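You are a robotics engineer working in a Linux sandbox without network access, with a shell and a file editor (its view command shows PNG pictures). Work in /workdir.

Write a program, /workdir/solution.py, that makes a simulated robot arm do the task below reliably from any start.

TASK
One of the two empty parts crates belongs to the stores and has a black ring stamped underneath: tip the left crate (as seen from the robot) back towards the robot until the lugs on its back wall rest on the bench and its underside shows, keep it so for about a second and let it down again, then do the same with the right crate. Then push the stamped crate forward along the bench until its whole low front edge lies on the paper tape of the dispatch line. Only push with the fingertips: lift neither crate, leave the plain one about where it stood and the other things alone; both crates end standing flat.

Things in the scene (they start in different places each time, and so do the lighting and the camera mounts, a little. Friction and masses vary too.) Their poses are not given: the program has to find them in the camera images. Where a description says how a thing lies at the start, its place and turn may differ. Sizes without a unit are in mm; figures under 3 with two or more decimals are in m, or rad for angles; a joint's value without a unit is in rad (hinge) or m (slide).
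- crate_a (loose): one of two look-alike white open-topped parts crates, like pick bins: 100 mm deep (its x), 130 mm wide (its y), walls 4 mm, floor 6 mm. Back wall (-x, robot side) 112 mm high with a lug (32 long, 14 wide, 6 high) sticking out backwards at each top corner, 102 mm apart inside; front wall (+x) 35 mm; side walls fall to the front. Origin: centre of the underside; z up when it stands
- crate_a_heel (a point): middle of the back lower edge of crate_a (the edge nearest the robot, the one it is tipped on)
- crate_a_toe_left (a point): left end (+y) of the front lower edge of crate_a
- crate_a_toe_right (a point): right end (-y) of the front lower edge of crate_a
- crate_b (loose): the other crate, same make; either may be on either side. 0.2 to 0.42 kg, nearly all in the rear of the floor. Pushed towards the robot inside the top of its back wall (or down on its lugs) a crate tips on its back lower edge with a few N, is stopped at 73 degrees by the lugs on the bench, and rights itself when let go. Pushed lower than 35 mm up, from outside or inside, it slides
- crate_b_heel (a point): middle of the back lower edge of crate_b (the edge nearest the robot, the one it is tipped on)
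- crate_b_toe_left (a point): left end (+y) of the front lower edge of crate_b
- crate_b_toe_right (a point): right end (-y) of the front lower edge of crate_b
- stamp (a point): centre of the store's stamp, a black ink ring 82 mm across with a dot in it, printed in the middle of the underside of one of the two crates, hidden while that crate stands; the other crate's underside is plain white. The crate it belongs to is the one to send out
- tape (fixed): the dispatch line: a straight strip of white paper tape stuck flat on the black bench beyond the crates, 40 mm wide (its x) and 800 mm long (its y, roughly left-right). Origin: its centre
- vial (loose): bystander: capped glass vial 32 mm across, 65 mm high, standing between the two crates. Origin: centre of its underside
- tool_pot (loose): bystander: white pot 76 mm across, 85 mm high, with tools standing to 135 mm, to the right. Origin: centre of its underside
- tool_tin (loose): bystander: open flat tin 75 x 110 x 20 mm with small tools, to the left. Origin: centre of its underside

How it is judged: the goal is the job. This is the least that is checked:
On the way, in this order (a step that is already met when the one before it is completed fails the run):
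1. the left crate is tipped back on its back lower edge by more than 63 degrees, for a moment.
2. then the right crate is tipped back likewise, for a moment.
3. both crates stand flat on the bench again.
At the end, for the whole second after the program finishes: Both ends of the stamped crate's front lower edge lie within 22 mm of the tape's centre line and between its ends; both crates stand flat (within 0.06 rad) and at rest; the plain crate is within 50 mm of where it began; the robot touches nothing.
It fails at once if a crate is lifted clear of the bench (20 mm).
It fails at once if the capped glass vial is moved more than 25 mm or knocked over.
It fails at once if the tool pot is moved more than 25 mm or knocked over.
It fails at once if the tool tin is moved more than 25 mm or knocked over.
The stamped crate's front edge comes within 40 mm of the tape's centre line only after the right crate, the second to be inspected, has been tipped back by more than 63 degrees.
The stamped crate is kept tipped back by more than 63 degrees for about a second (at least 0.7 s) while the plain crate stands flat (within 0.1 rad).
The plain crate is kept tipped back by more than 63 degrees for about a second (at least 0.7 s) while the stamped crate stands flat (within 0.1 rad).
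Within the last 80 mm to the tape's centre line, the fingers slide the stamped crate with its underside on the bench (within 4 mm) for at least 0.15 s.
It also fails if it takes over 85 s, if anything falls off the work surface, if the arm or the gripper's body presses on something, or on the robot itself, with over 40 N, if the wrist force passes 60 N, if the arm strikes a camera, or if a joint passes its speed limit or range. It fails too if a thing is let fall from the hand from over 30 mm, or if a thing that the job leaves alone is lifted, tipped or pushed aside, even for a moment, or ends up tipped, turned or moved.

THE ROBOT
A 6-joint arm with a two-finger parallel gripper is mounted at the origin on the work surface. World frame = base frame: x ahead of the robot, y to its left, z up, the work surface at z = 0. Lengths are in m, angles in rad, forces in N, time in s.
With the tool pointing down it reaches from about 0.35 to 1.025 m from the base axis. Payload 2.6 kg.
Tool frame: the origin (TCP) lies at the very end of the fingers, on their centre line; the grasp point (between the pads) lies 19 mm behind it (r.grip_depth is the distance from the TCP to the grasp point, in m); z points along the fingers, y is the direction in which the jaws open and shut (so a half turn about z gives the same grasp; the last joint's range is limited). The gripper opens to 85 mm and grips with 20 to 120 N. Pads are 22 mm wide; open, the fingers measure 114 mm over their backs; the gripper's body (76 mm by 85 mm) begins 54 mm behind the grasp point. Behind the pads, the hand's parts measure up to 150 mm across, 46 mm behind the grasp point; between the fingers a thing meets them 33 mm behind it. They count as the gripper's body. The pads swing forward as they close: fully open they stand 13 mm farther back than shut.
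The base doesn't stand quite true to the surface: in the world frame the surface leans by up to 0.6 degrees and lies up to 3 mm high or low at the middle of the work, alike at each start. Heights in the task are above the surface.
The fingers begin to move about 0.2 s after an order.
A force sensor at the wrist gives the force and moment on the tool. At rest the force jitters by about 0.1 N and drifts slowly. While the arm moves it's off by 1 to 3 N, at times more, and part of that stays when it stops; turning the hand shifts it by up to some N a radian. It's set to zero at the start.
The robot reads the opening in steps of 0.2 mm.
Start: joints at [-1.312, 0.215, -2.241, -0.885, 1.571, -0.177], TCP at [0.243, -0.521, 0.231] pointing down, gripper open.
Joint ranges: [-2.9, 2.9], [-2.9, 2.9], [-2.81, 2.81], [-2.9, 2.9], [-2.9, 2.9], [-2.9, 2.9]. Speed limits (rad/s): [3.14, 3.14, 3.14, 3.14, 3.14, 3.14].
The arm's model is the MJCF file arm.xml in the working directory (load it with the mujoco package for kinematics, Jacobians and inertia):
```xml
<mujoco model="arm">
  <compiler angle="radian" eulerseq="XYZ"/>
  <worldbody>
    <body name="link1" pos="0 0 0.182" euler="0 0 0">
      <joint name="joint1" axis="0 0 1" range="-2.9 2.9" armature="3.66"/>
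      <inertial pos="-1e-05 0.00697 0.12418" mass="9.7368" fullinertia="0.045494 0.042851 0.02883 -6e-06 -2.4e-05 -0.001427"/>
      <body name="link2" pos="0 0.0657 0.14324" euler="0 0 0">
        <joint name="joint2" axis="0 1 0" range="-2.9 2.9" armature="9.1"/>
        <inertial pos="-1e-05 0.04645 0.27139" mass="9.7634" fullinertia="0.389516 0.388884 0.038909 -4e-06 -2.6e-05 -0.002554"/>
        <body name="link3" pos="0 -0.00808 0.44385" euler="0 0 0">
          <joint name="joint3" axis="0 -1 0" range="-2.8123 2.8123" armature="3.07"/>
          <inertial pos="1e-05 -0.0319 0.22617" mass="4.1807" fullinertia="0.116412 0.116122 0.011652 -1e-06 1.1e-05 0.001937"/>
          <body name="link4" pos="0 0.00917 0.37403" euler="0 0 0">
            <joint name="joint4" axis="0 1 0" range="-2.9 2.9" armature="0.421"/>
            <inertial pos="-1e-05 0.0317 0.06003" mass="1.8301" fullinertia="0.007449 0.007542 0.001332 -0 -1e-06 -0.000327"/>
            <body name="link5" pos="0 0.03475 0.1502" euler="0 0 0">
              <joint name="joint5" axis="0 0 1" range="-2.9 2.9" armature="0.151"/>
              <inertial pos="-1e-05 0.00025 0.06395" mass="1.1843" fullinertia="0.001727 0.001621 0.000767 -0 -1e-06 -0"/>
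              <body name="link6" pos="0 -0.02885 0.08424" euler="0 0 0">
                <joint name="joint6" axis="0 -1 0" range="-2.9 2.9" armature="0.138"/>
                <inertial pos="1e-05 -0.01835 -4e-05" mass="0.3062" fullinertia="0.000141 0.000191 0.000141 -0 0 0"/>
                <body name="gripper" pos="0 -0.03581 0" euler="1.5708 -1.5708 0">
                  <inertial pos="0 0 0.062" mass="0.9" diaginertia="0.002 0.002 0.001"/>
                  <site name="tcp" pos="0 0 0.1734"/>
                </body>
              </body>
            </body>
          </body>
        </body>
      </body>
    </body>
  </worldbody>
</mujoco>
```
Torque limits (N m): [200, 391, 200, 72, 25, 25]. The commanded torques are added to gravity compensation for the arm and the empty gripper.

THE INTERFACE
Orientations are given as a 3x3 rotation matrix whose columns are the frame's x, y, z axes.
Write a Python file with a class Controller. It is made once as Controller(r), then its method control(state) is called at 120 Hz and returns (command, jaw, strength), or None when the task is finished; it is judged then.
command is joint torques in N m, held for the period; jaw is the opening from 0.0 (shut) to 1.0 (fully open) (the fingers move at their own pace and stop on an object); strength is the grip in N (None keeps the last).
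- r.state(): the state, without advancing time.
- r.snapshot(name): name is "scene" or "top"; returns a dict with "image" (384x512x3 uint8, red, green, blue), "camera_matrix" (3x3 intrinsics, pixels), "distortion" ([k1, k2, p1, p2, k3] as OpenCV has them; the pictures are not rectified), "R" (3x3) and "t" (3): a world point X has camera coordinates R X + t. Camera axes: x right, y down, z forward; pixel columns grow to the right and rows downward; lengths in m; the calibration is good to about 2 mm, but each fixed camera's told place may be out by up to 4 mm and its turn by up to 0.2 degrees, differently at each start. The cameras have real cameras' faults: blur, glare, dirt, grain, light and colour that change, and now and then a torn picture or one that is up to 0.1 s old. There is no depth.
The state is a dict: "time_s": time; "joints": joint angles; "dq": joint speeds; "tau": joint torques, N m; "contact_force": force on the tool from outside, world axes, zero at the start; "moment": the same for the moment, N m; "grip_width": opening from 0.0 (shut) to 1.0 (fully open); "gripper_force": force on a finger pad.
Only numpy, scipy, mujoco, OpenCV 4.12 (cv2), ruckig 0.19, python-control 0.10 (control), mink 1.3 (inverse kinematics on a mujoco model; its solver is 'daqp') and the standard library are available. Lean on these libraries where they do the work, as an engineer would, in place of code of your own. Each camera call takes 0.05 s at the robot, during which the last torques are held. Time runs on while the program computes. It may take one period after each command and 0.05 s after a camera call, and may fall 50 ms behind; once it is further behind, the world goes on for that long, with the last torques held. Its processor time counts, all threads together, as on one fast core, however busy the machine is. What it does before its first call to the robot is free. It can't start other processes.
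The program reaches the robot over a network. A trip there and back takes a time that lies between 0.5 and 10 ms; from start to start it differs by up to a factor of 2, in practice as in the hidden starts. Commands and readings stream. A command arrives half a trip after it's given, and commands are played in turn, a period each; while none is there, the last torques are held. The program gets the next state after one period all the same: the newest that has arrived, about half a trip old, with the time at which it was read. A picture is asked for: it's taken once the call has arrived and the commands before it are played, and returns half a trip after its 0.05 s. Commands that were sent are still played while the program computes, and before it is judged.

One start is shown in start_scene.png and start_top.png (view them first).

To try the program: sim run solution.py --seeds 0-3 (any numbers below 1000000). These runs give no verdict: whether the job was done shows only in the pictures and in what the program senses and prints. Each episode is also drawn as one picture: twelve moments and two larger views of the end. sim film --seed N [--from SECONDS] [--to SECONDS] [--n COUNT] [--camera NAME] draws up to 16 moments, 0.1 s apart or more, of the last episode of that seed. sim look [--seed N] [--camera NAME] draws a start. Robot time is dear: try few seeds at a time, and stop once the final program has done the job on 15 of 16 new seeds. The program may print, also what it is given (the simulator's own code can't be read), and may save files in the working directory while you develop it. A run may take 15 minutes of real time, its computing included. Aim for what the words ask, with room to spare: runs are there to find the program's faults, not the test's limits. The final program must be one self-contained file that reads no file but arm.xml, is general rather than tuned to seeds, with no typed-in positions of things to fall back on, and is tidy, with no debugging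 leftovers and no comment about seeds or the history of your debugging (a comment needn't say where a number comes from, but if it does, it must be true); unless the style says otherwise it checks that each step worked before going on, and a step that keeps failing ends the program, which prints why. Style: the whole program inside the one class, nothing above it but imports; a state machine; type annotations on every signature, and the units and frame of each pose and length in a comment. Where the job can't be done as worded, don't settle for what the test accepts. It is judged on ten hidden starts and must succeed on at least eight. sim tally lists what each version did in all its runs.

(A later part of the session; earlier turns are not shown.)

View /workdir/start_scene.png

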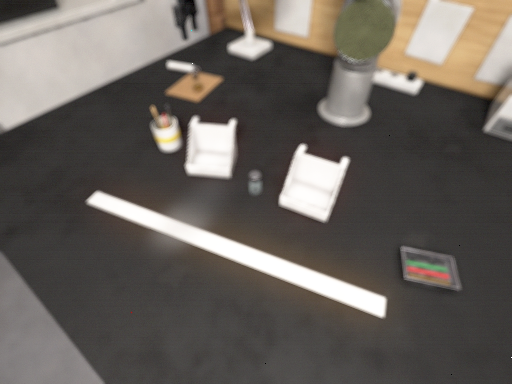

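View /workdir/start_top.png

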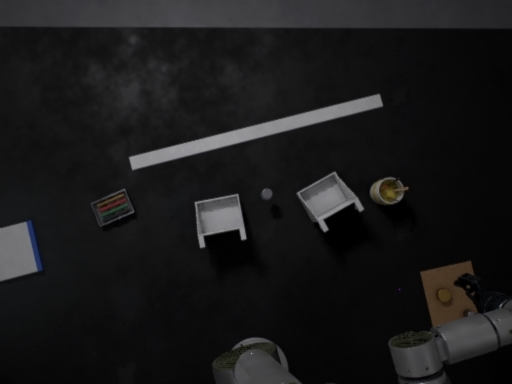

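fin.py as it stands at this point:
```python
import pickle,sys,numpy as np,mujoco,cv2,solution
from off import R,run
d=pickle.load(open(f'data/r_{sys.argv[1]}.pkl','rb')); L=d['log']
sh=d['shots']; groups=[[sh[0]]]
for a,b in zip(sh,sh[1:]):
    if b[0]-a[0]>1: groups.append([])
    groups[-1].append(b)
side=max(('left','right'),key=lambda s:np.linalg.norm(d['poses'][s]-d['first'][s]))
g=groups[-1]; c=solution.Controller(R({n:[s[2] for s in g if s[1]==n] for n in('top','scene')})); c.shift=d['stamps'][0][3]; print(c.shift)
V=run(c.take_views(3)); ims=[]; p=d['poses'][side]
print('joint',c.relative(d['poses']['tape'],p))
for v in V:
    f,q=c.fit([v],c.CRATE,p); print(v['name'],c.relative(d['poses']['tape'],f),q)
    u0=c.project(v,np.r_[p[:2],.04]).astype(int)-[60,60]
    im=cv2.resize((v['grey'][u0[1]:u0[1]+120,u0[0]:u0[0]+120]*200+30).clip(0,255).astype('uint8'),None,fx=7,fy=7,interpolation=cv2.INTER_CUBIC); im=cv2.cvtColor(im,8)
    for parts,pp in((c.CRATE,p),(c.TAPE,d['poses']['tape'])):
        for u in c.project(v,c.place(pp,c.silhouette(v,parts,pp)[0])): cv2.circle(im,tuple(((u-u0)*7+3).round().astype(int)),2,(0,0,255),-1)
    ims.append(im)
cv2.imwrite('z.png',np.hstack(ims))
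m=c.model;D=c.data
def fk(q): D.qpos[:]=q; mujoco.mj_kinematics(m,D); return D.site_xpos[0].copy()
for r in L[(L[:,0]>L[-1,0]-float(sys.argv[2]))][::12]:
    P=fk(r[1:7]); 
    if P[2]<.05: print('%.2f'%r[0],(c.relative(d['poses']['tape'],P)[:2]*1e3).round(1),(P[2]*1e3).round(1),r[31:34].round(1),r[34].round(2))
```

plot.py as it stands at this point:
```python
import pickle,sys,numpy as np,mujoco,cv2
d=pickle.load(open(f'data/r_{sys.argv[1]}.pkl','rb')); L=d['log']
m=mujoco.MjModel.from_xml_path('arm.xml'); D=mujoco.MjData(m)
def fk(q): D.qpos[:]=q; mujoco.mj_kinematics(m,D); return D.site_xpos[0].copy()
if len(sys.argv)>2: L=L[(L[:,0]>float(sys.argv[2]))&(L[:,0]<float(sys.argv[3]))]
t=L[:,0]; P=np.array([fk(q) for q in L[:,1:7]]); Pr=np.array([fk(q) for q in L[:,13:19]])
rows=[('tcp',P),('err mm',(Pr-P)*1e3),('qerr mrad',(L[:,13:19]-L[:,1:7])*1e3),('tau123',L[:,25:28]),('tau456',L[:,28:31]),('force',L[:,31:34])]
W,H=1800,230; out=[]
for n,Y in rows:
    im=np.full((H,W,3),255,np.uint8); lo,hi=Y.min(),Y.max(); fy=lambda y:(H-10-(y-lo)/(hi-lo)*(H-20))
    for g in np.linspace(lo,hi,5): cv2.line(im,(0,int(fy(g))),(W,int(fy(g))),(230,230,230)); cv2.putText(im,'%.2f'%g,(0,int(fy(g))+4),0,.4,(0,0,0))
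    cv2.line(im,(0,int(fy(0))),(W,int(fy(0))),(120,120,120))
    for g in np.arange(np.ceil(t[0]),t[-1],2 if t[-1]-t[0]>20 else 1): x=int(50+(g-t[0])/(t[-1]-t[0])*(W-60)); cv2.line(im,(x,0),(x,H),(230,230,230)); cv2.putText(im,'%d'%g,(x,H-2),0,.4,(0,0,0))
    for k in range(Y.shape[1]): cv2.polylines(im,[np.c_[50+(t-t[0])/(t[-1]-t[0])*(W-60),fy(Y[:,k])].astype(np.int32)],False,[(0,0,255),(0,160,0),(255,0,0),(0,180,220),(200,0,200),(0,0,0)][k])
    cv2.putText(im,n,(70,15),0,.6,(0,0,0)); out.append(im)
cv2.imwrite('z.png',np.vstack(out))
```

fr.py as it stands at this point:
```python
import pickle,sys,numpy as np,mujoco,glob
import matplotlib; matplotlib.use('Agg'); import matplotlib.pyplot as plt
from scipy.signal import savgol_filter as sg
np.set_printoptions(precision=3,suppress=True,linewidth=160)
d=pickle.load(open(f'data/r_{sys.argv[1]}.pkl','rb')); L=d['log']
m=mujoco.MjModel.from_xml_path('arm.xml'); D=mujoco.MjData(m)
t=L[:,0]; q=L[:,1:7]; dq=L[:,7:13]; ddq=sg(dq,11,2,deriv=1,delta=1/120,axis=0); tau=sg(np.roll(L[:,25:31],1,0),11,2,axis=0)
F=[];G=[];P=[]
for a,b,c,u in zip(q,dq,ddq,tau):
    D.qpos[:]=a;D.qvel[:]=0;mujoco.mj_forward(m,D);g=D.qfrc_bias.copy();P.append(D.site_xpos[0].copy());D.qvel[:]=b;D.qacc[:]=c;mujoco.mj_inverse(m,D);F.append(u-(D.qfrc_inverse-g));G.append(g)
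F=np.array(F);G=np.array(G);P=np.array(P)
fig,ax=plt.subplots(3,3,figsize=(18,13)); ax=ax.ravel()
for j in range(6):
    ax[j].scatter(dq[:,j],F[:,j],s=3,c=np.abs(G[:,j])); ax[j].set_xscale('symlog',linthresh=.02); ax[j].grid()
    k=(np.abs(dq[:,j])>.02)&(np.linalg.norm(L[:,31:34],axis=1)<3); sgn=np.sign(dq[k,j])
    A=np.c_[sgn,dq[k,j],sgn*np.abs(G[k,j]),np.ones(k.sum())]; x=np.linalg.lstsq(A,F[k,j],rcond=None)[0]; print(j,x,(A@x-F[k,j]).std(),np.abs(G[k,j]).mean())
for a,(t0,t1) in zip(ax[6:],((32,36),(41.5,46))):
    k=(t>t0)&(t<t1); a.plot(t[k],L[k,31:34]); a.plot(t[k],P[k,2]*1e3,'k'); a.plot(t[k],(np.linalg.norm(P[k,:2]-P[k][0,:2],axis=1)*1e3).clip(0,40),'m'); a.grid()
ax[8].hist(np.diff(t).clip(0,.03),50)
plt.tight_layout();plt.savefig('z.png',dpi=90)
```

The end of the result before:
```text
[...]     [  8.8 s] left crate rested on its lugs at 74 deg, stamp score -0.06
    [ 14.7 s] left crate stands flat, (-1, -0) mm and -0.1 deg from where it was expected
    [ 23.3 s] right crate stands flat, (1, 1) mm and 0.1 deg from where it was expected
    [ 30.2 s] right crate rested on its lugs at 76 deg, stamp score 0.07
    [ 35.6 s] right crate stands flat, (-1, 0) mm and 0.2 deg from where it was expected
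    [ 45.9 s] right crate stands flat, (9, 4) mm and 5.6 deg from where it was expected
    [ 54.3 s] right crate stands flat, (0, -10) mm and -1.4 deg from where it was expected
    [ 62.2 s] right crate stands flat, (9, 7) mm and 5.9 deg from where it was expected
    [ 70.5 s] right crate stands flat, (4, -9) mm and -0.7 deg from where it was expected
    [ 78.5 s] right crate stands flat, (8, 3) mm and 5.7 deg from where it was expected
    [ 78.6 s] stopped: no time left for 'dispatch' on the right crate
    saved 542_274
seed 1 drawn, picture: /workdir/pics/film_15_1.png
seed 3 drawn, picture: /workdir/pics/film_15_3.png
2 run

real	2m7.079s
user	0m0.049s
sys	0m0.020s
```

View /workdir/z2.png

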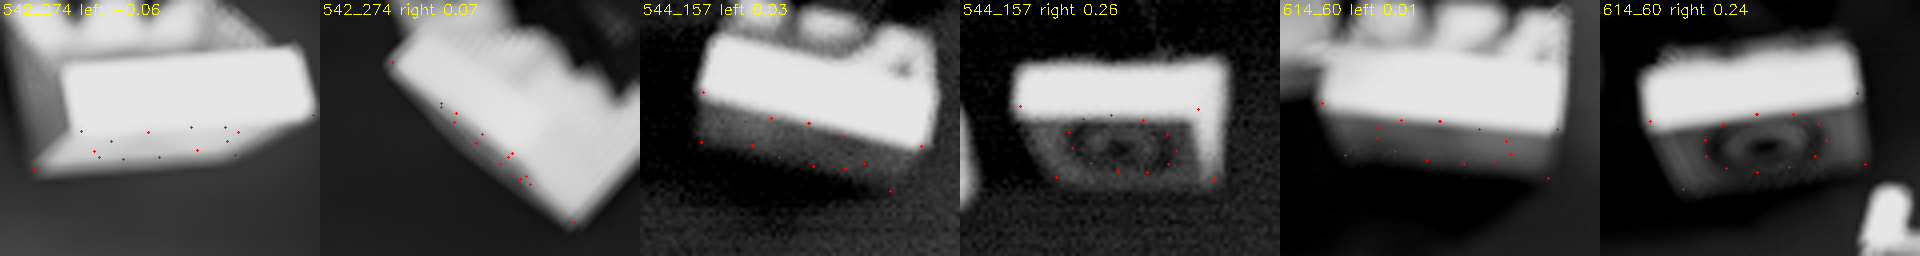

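```bash
cd /workdir; python fin.py 542_274 43 | head -130; python plot.py 542_274; python fr.py 542_274 >/dev/null;  python fr.py 614_60; python plot.py 542_274; sim film --seed 3 --from 39 --to 43.5 --n 6
```

View /workdir/z.png

View /workdir/pics/film_15_3.png

```text
{'top': array([0.   , 0.002, 0.   ]), 'scene': array([-0.   , -0.002, -0.   ])}
joint [-0.042 -0.223  0.1  ]
top [-0.037 -0.231 -0.003] 0.6909090909090909
scene [-0.051 -0.229  0.019] 0.7297297297297297
38.24 [-113.9 -223.8] 47.7 [-0.7  0.5  0.1] 0.47
38.34 [-113.9 -223.8] 33.7 [-1.1  1.  -0.9] 0.47
38.44 [-114.1 -223.7] 21.7 [-0.9  0.6 -1.4] 0.47
38.54 [-114.  -223.8] 15.8 [-0.  -0.3 -0.7] 0.47
38.64 [-113.7 -224. ] 14.7 [-0.2 -0.  -0.2] 0.47
38.74 [-113.7 -224. ] 14.7 [-0.4  0.  -0.4] 0.47
38.84 [-111.4 -223.1] 14.3 [-1.   0.1 -0.3] 0.47
38.94 [-107.  -224.3] 13.7 [-1.   0.1 -0.5] 0.47
39.04 [-102.8 -226.5] 13.8 [-0.6 -0.5 -0.1] 0.47
39.14 [ -98.3 -227. ] 13.7 [-4.1  0.4  2.6] 0.47
39.24 [ -94.3 -227.4] 13.7 [-2.8 -0.1  0.7] 0.47
39.34 [ -89.6 -226.8] 13.7 [-1.8 -0.1 -0.5] 0.47
39.44 [ -84.9 -225.6] 13.8 [-1.5 -1.  -1. ] 0.47
39.54 [ -80.2 -224.4] 13.8 [-2.  -0.5 -1.2] 0.47
39.64 [ -75.3 -222.7] 13.8 [-2.1  0.4 -1.3] 0.47
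39.74 [ -70.6 -221. ] 13.8 [-2.8 -0.5 -1. ] 0.47
39.84 [ -65.9 -219.1] 13.8 [-2.7 -0.6 -1.7] 0.47
39.94 [ -61.4 -217.2] 13.8 [-2.  -0.7 -0.5] 0.47
40.04 [ -56.9 -215. ] 13.8 [-2.6 -1.3 -0.3] 0.47
40.14 [ -52.5 -212.3] 13.8 [-2.  -1.7 -0.4] 0.47
40.24 [ -48.3 -209.8] 13.8 [-2.8 -0.1 -0.1] 0.47
40.34 [ -43.8 -208. ] 13.8 [-3.1 -0.8  0.9] 0.47
40.44 [ -39.1 -207.3] 13.8 [-3.2 -0.9  0.8] 0.47
40.54 [ -34.2 -206.9] 13.9 [-4.  -0.8  1.4] 0.47
40.64 [ -29.2 -206.8] 13.8 [-3.7 -0.6  0.8] 0.47
40.74 [ -24.1 -206.7] 13.9 [-3.6 -0.6  0.8] 0.47
40.84 [ -19.1 -206.7] 13.9 [-2.4 -0.   0.8] 0.47
40.94 [ -15.4 -206.4] 13.9 [-1.2 -0.1 -0.6] 0.47
41.04 [ -15.  -206.5] 13.9 [-1.9  0.5 -0.6] 0.47
41.14 [ -15.  -206.4] 13.9 [-1.9  0.3 -0.5] 0.47
41.24 [ -15.1 -206.4] 13.9 [-0.1  0.  -0.5] 0.47
41.34 [ -17.8 -206.7] 14.3 [-0.1 -0.5  0.2] 0.47
41.44 [ -22.2 -207.1] 14.3 [-1.1 -0.8 -0.4] 0.47
41.54 [ -23.6 -206.8] 14.2 [-0.6  0.2 -0.5] 0.47
41.64 [ -23.5 -206.6] 14.2 [-0.3  0.2 -0.4] 0.47
41.74 [ -23.7 -206.7] 14.9 [-0.5 -0.2 -1.2] 0.47
41.84 [ -23.9 -206.4] 19.9 [-0.5 -0.7 -1.4] 0.47
41.94 [ -23.8 -206.6] 31.4 [-0.2  0.2 -0.7] 0.47
42.04 [ -23.8 -206.5] 48.1 [-0.8 -0.3  0. ] 0.47
48.78 [  33.9 -194.8] 46.3 [ 0.   0.7 -0.9] 0.47
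48.88 [  34. -195.] 32.6 [-0.6  0.5 -0.5] 0.47
48.98 [  33.8 -194.9] 20.8 [-0.1 -0.9 -1.2] 0.47
49.08 [  34.1 -195. ] 15.5 [-0.5  0.2 -1.1] 0.47
49.18 [  34.4 -195.2] 14.8 [-0.1  0.  -0.1] 0.47
49.28 [  34.4 -195.2] 14.9 [-0.   0.  -0.1] 0.47
49.38 [  32.9 -194.3] 14.0 [0.5 0.5 0.2] 0.47
49.48 [  28.6 -193.3] 13.3 [-0.2  1.  -0.2] 0.47
49.58 [  23.4 -195. ] 13.9 [ 0.2 -0.2 -0.2] 0.47
49.68 [  18.1 -195.9] 13.8 [-0.7  0.2 -0.4] 0.47
49.78 [  13.  -196.6] 13.9 [-0.5 -0.3 -0.5] 0.47
49.88 [   8.4 -196.9] 14.0 [ 0.7  0.8 -1.1] 0.47
49.98 [   3.3 -197.5] 14.0 [ 1.2  1.1 -1.3] 0.47
50.08 [  -1.7 -198.2] 13.9 [ 0.7  1.4 -0.4] 0.47
50.18 [  -4.9 -198.6] 13.9 [ 1.   1.5 -0.3] 0.47
50.28 [  -5.  -198.5] 13.9 [ 1.1  0.6 -0.2] 0.47
50.38 [  -5.1 -198.6] 13.9 [ 1.3  1.  -0.4] 0.47
50.48 [  -4.9 -198.7] 13.9 [-0.6  0.6 -0. ] 0.47
50.58 [  -2.3 -198.6] 13.6 [-0.6  0.1 -0.3] 0.47
50.68 [   1.9 -197.7] 13.6 [ 0.4  0.5 -0.4] 0.47
50.78 [   3.1 -197.9] 13.7 [-0.2  0.1 -0.3] 0.47
50.88 [   3.  -198.1] 13.7 [-0.5  0.1 -0.5] 0.47
50.98 [   3.  -197.9] 14.2 [-0.5  0.4 -1.2] 0.47
51.08 [   3.2 -198.3] 20.2 [-0.7 -0.2 -0.9] 0.47
51.18 [   3.5 -198.4] 32.3 [-1.   0.1 -1.1] 0.47
51.28 [   3.4 -198.4] 49.4 [ 0.1 -0.2 -2. ] 0.47
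56.96 [ -45.2 -213.2] 47.7 [-0.6  0.3 -0.4] 0.47
57.06 [ -45.2 -213.2] 33.7 [-0.5 -0.2 -0.3] 0.47
57.16 [ -45.4 -213.1] 21.7 [-0.4  0.1 -0.8] 0.47
57.26 [ -45.2 -213.2] 15.7 [-0.3  0.4 -0.7] 0.47
57.36 [ -44.9 -213.4] 14.7 [-0.2  0.1 -0.3] 0.47
57.46 [ -44.9 -213.4] 14.8 [-0.4 -0.2 -0.1] 0.47
57.56 [ -42.2 -211.7] 14.2 [-0.8  0.6 -0.6] 0.47
57.66 [ -37.6 -210.7] 13.5 [-0.6 -0.1 -1. ] 0.47
57.76 [ -33.1 -210.9] 13.7 [-0.5  0.1 -0.1] 0.47
57.86 [ -29.  -211.7] 13.5 [-5.   0.7  2.5] 0.47
57.96 [ -24.9 -214.4] 13.5 [-3.   0.4  0.3] 0.47
58.06 [ -20.5 -216.9] 13.5 [-2.6 -0.2 -1.2] 0.47
58.16 [ -16.3 -217.8] 13.6 [-1.8 -0.2 -1.1] 0.47
58.26 [ -14.8 -217.2] 13.6 [-1.5  0.3 -1.6] 0.47
58.36 [ -14.8 -217.5] 13.9 [-1.   0.1 -0.8] 0.47
58.46 [ -14.8 -217.5] 13.8 [-0.9  0.2 -0.7] 0.47
58.56 [ -16.2 -217.5] 14.1 [ 0.5  0.  -0. ] 0.47
58.66 [ -20.7 -218.1] 14.1 [-0.6 -0.2 -0.5] 0.47
58.76 [ -23.3 -217.9] 14.0 [-0.7  0.2 -0.6] 0.47
58.86 [ -23.2 -217.5] 14.0 [-0.2  0.6 -0.4] 0.47
58.96 [ -23.4 -217.7] 14.1 [-0.4  0.1 -0.9] 0.47
59.06 [ -23.6 -217.4] 17.3 [-0.1  0.4 -1.1] 0.47
59.16 [ -23.6 -217.5] 26.7 [-1.5  0.2 -1.2] 0.47
59.26 [ -23.6 -217.5] 41.8 [ 0.2  0.4 -0.9] 0.47
65.11 [  33.9 -203.1] 41.7 [-1.5 -0.  -0.7] 0.47
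65.21 [  33.9 -203.2] 28.2 [-0.9  0.1 -1.1] 0.47
65.31 [  33.8 -203.1] 18.2 [-0.7  0.7 -1.6] 0.47
65.41 [  34.2 -203.4] 15.0 [-0.3  0.2 -0.4] 0.47
65.51 [  34.4 -203.5] 14.8 [-0.5  0.2 -0.5] 0.47
65.61 [  34.3 -203.4] 14.8 [0.2 0.3 0.1] 0.47
65.71 [  31.7 -201.8] 13.4 [ 0.7  0.5 -0.6] 0.47
65.81 [  27. -202.] 13.4 [ 0.2  0.9 -0.9] 0.47
65.91 [  21.6 -203.7] 13.8 [-0.1 -0.   0.1] 0.47
66.01 [  16.4 -204.4] 13.7 [ 0.  -0.1 -0.5] 0.47
66.11 [  11.6 -205. ] 13.9 [ 1.3  2.1 -0.6] 0.47
66.21 [   6.7 -205.3] 13.9 [ 0.7  2.7 -0.4] 0.47
66.31 [   1.6 -206.1] 13.9 [ 1.4  1.6 -1.1] 0.47
66.41 [  -3.2 -206.8] 13.8 [ 1.1  2.1 -0.8] 0.47
66.51 [  -5.1 -207. ] 13.8 [ 1.2  1.4 -0.5] 0.47
66.61 [  -5.1 -207. ] 13.8 [ 1.2  0.9 -0.1] 0.47
66.71 [  -5.1 -207. ] 13.8 [ 1.1  1.  -0.1] 0.47
66.81 [  -4.5 -207.3] 13.8 [-0.9  0.1 -0.3] 0.47
66.91 [  -0.6 -206.6] 13.7 [0.6 0.  0.2] 0.47
67.01 [   2.8 -206. ] 13.7 [0.1 0.4 0. ] 0.47
67.11 [   3.  -206.5] 13.7 [-0.5  0.1 -0.4] 0.47
67.21 [   3.1 -206.3] 13.7 [-0.3  0.2 -0.3] 0.47
67.31 [   3.  -206.4] 15.3 [-0.8  0.5 -0.8] 0.47
67.41 [   3.4 -206.8] 23.6 [-0.6  0.1 -0.5] 0.47
67.51 [   3.4 -206.7] 37.4 [ 0.3  0.9 -1.6] 0.47
73.30 [ -41.8 -220.6] 41.8 [ 0.1 -0.8 -0.5] 0.47
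73.40 [ -42.  -220.5] 28.1 [ 0.4 -0.2 -1.2] 0.47
73.50 [ -42.  -220.5] 18.3 [-0.1 -0.2 -1.4] 0.47
73.60 [ -41.7 -220.7] 15.0 [-0.1  0.2 -0.3] 0.47
73.70 [ -41.6 -220.8] 14.7 [-0.2  0.4 -0.2] 0.47
73.80 [ -41.1 -220.5] 14.7 [-1.  -0.4 -0.6] 0.47
73.90 [ -37.1 -218.5] 13.7 [-0.6  0.3 -0.9] 0.47
74.00 [ -32.1 -217.6] 13.6 [-0.5  0.8 -0.7] 0.47
74.10 [ -28.1 -217.8] 13.5 [-3.8  0.5  0.8] 0.47
74.20 [ -24.  -219.7] 13.6 [-3.3  1.7  1.2] 0.47
74.30 [ -20.4 -223.8] 13.6 [-0.9  1.1  0. ] 0.47
74.40 [ -17.1 -226.5] 13.6 [-2.5 -0.2 -0.9] 0.47
0 [ 8.647  4.017  0.    -0.024] 0.5456943514288702 0.0
1 [21.323 16.044  0.015  0.031] 0.5424407540597864 47.1659295174046
2 [9.106 4.535 0.005 0.   ] 0.5177651753717722 14.03884051428314
3 [ 7.545  1.394 -0.592  0.028] 0.1980548416392048 6.244507302580732
4 [ 1.364 -0.413 -0.435  0.083] 0.1553375048396509 0.04732659278167002
5 [   1.07     0.411 -282.985   -0.003] 0.023489475793467284 3.947019295401238e-06
picture: /workdir/pics/part_1_3.png
Traceback (most recent call last):
  File "/workdir/fr.py", line 18, in <module>
    k=(t>t0)&(t<t1); a.plot(t[k],L[k,31:34]); a.plot(t[k],P[k,2]*1e3,'k'); a.plot(t[k],(np.linalg.norm(P[k,:2]-P[k][0,:2],axis=1)*1e3).clip(0,40),'m'); a.grid()
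                                                                                                               ~~~~^^^^^^
IndexError: index 0 is out of bounds for axis 0 with size 0
```

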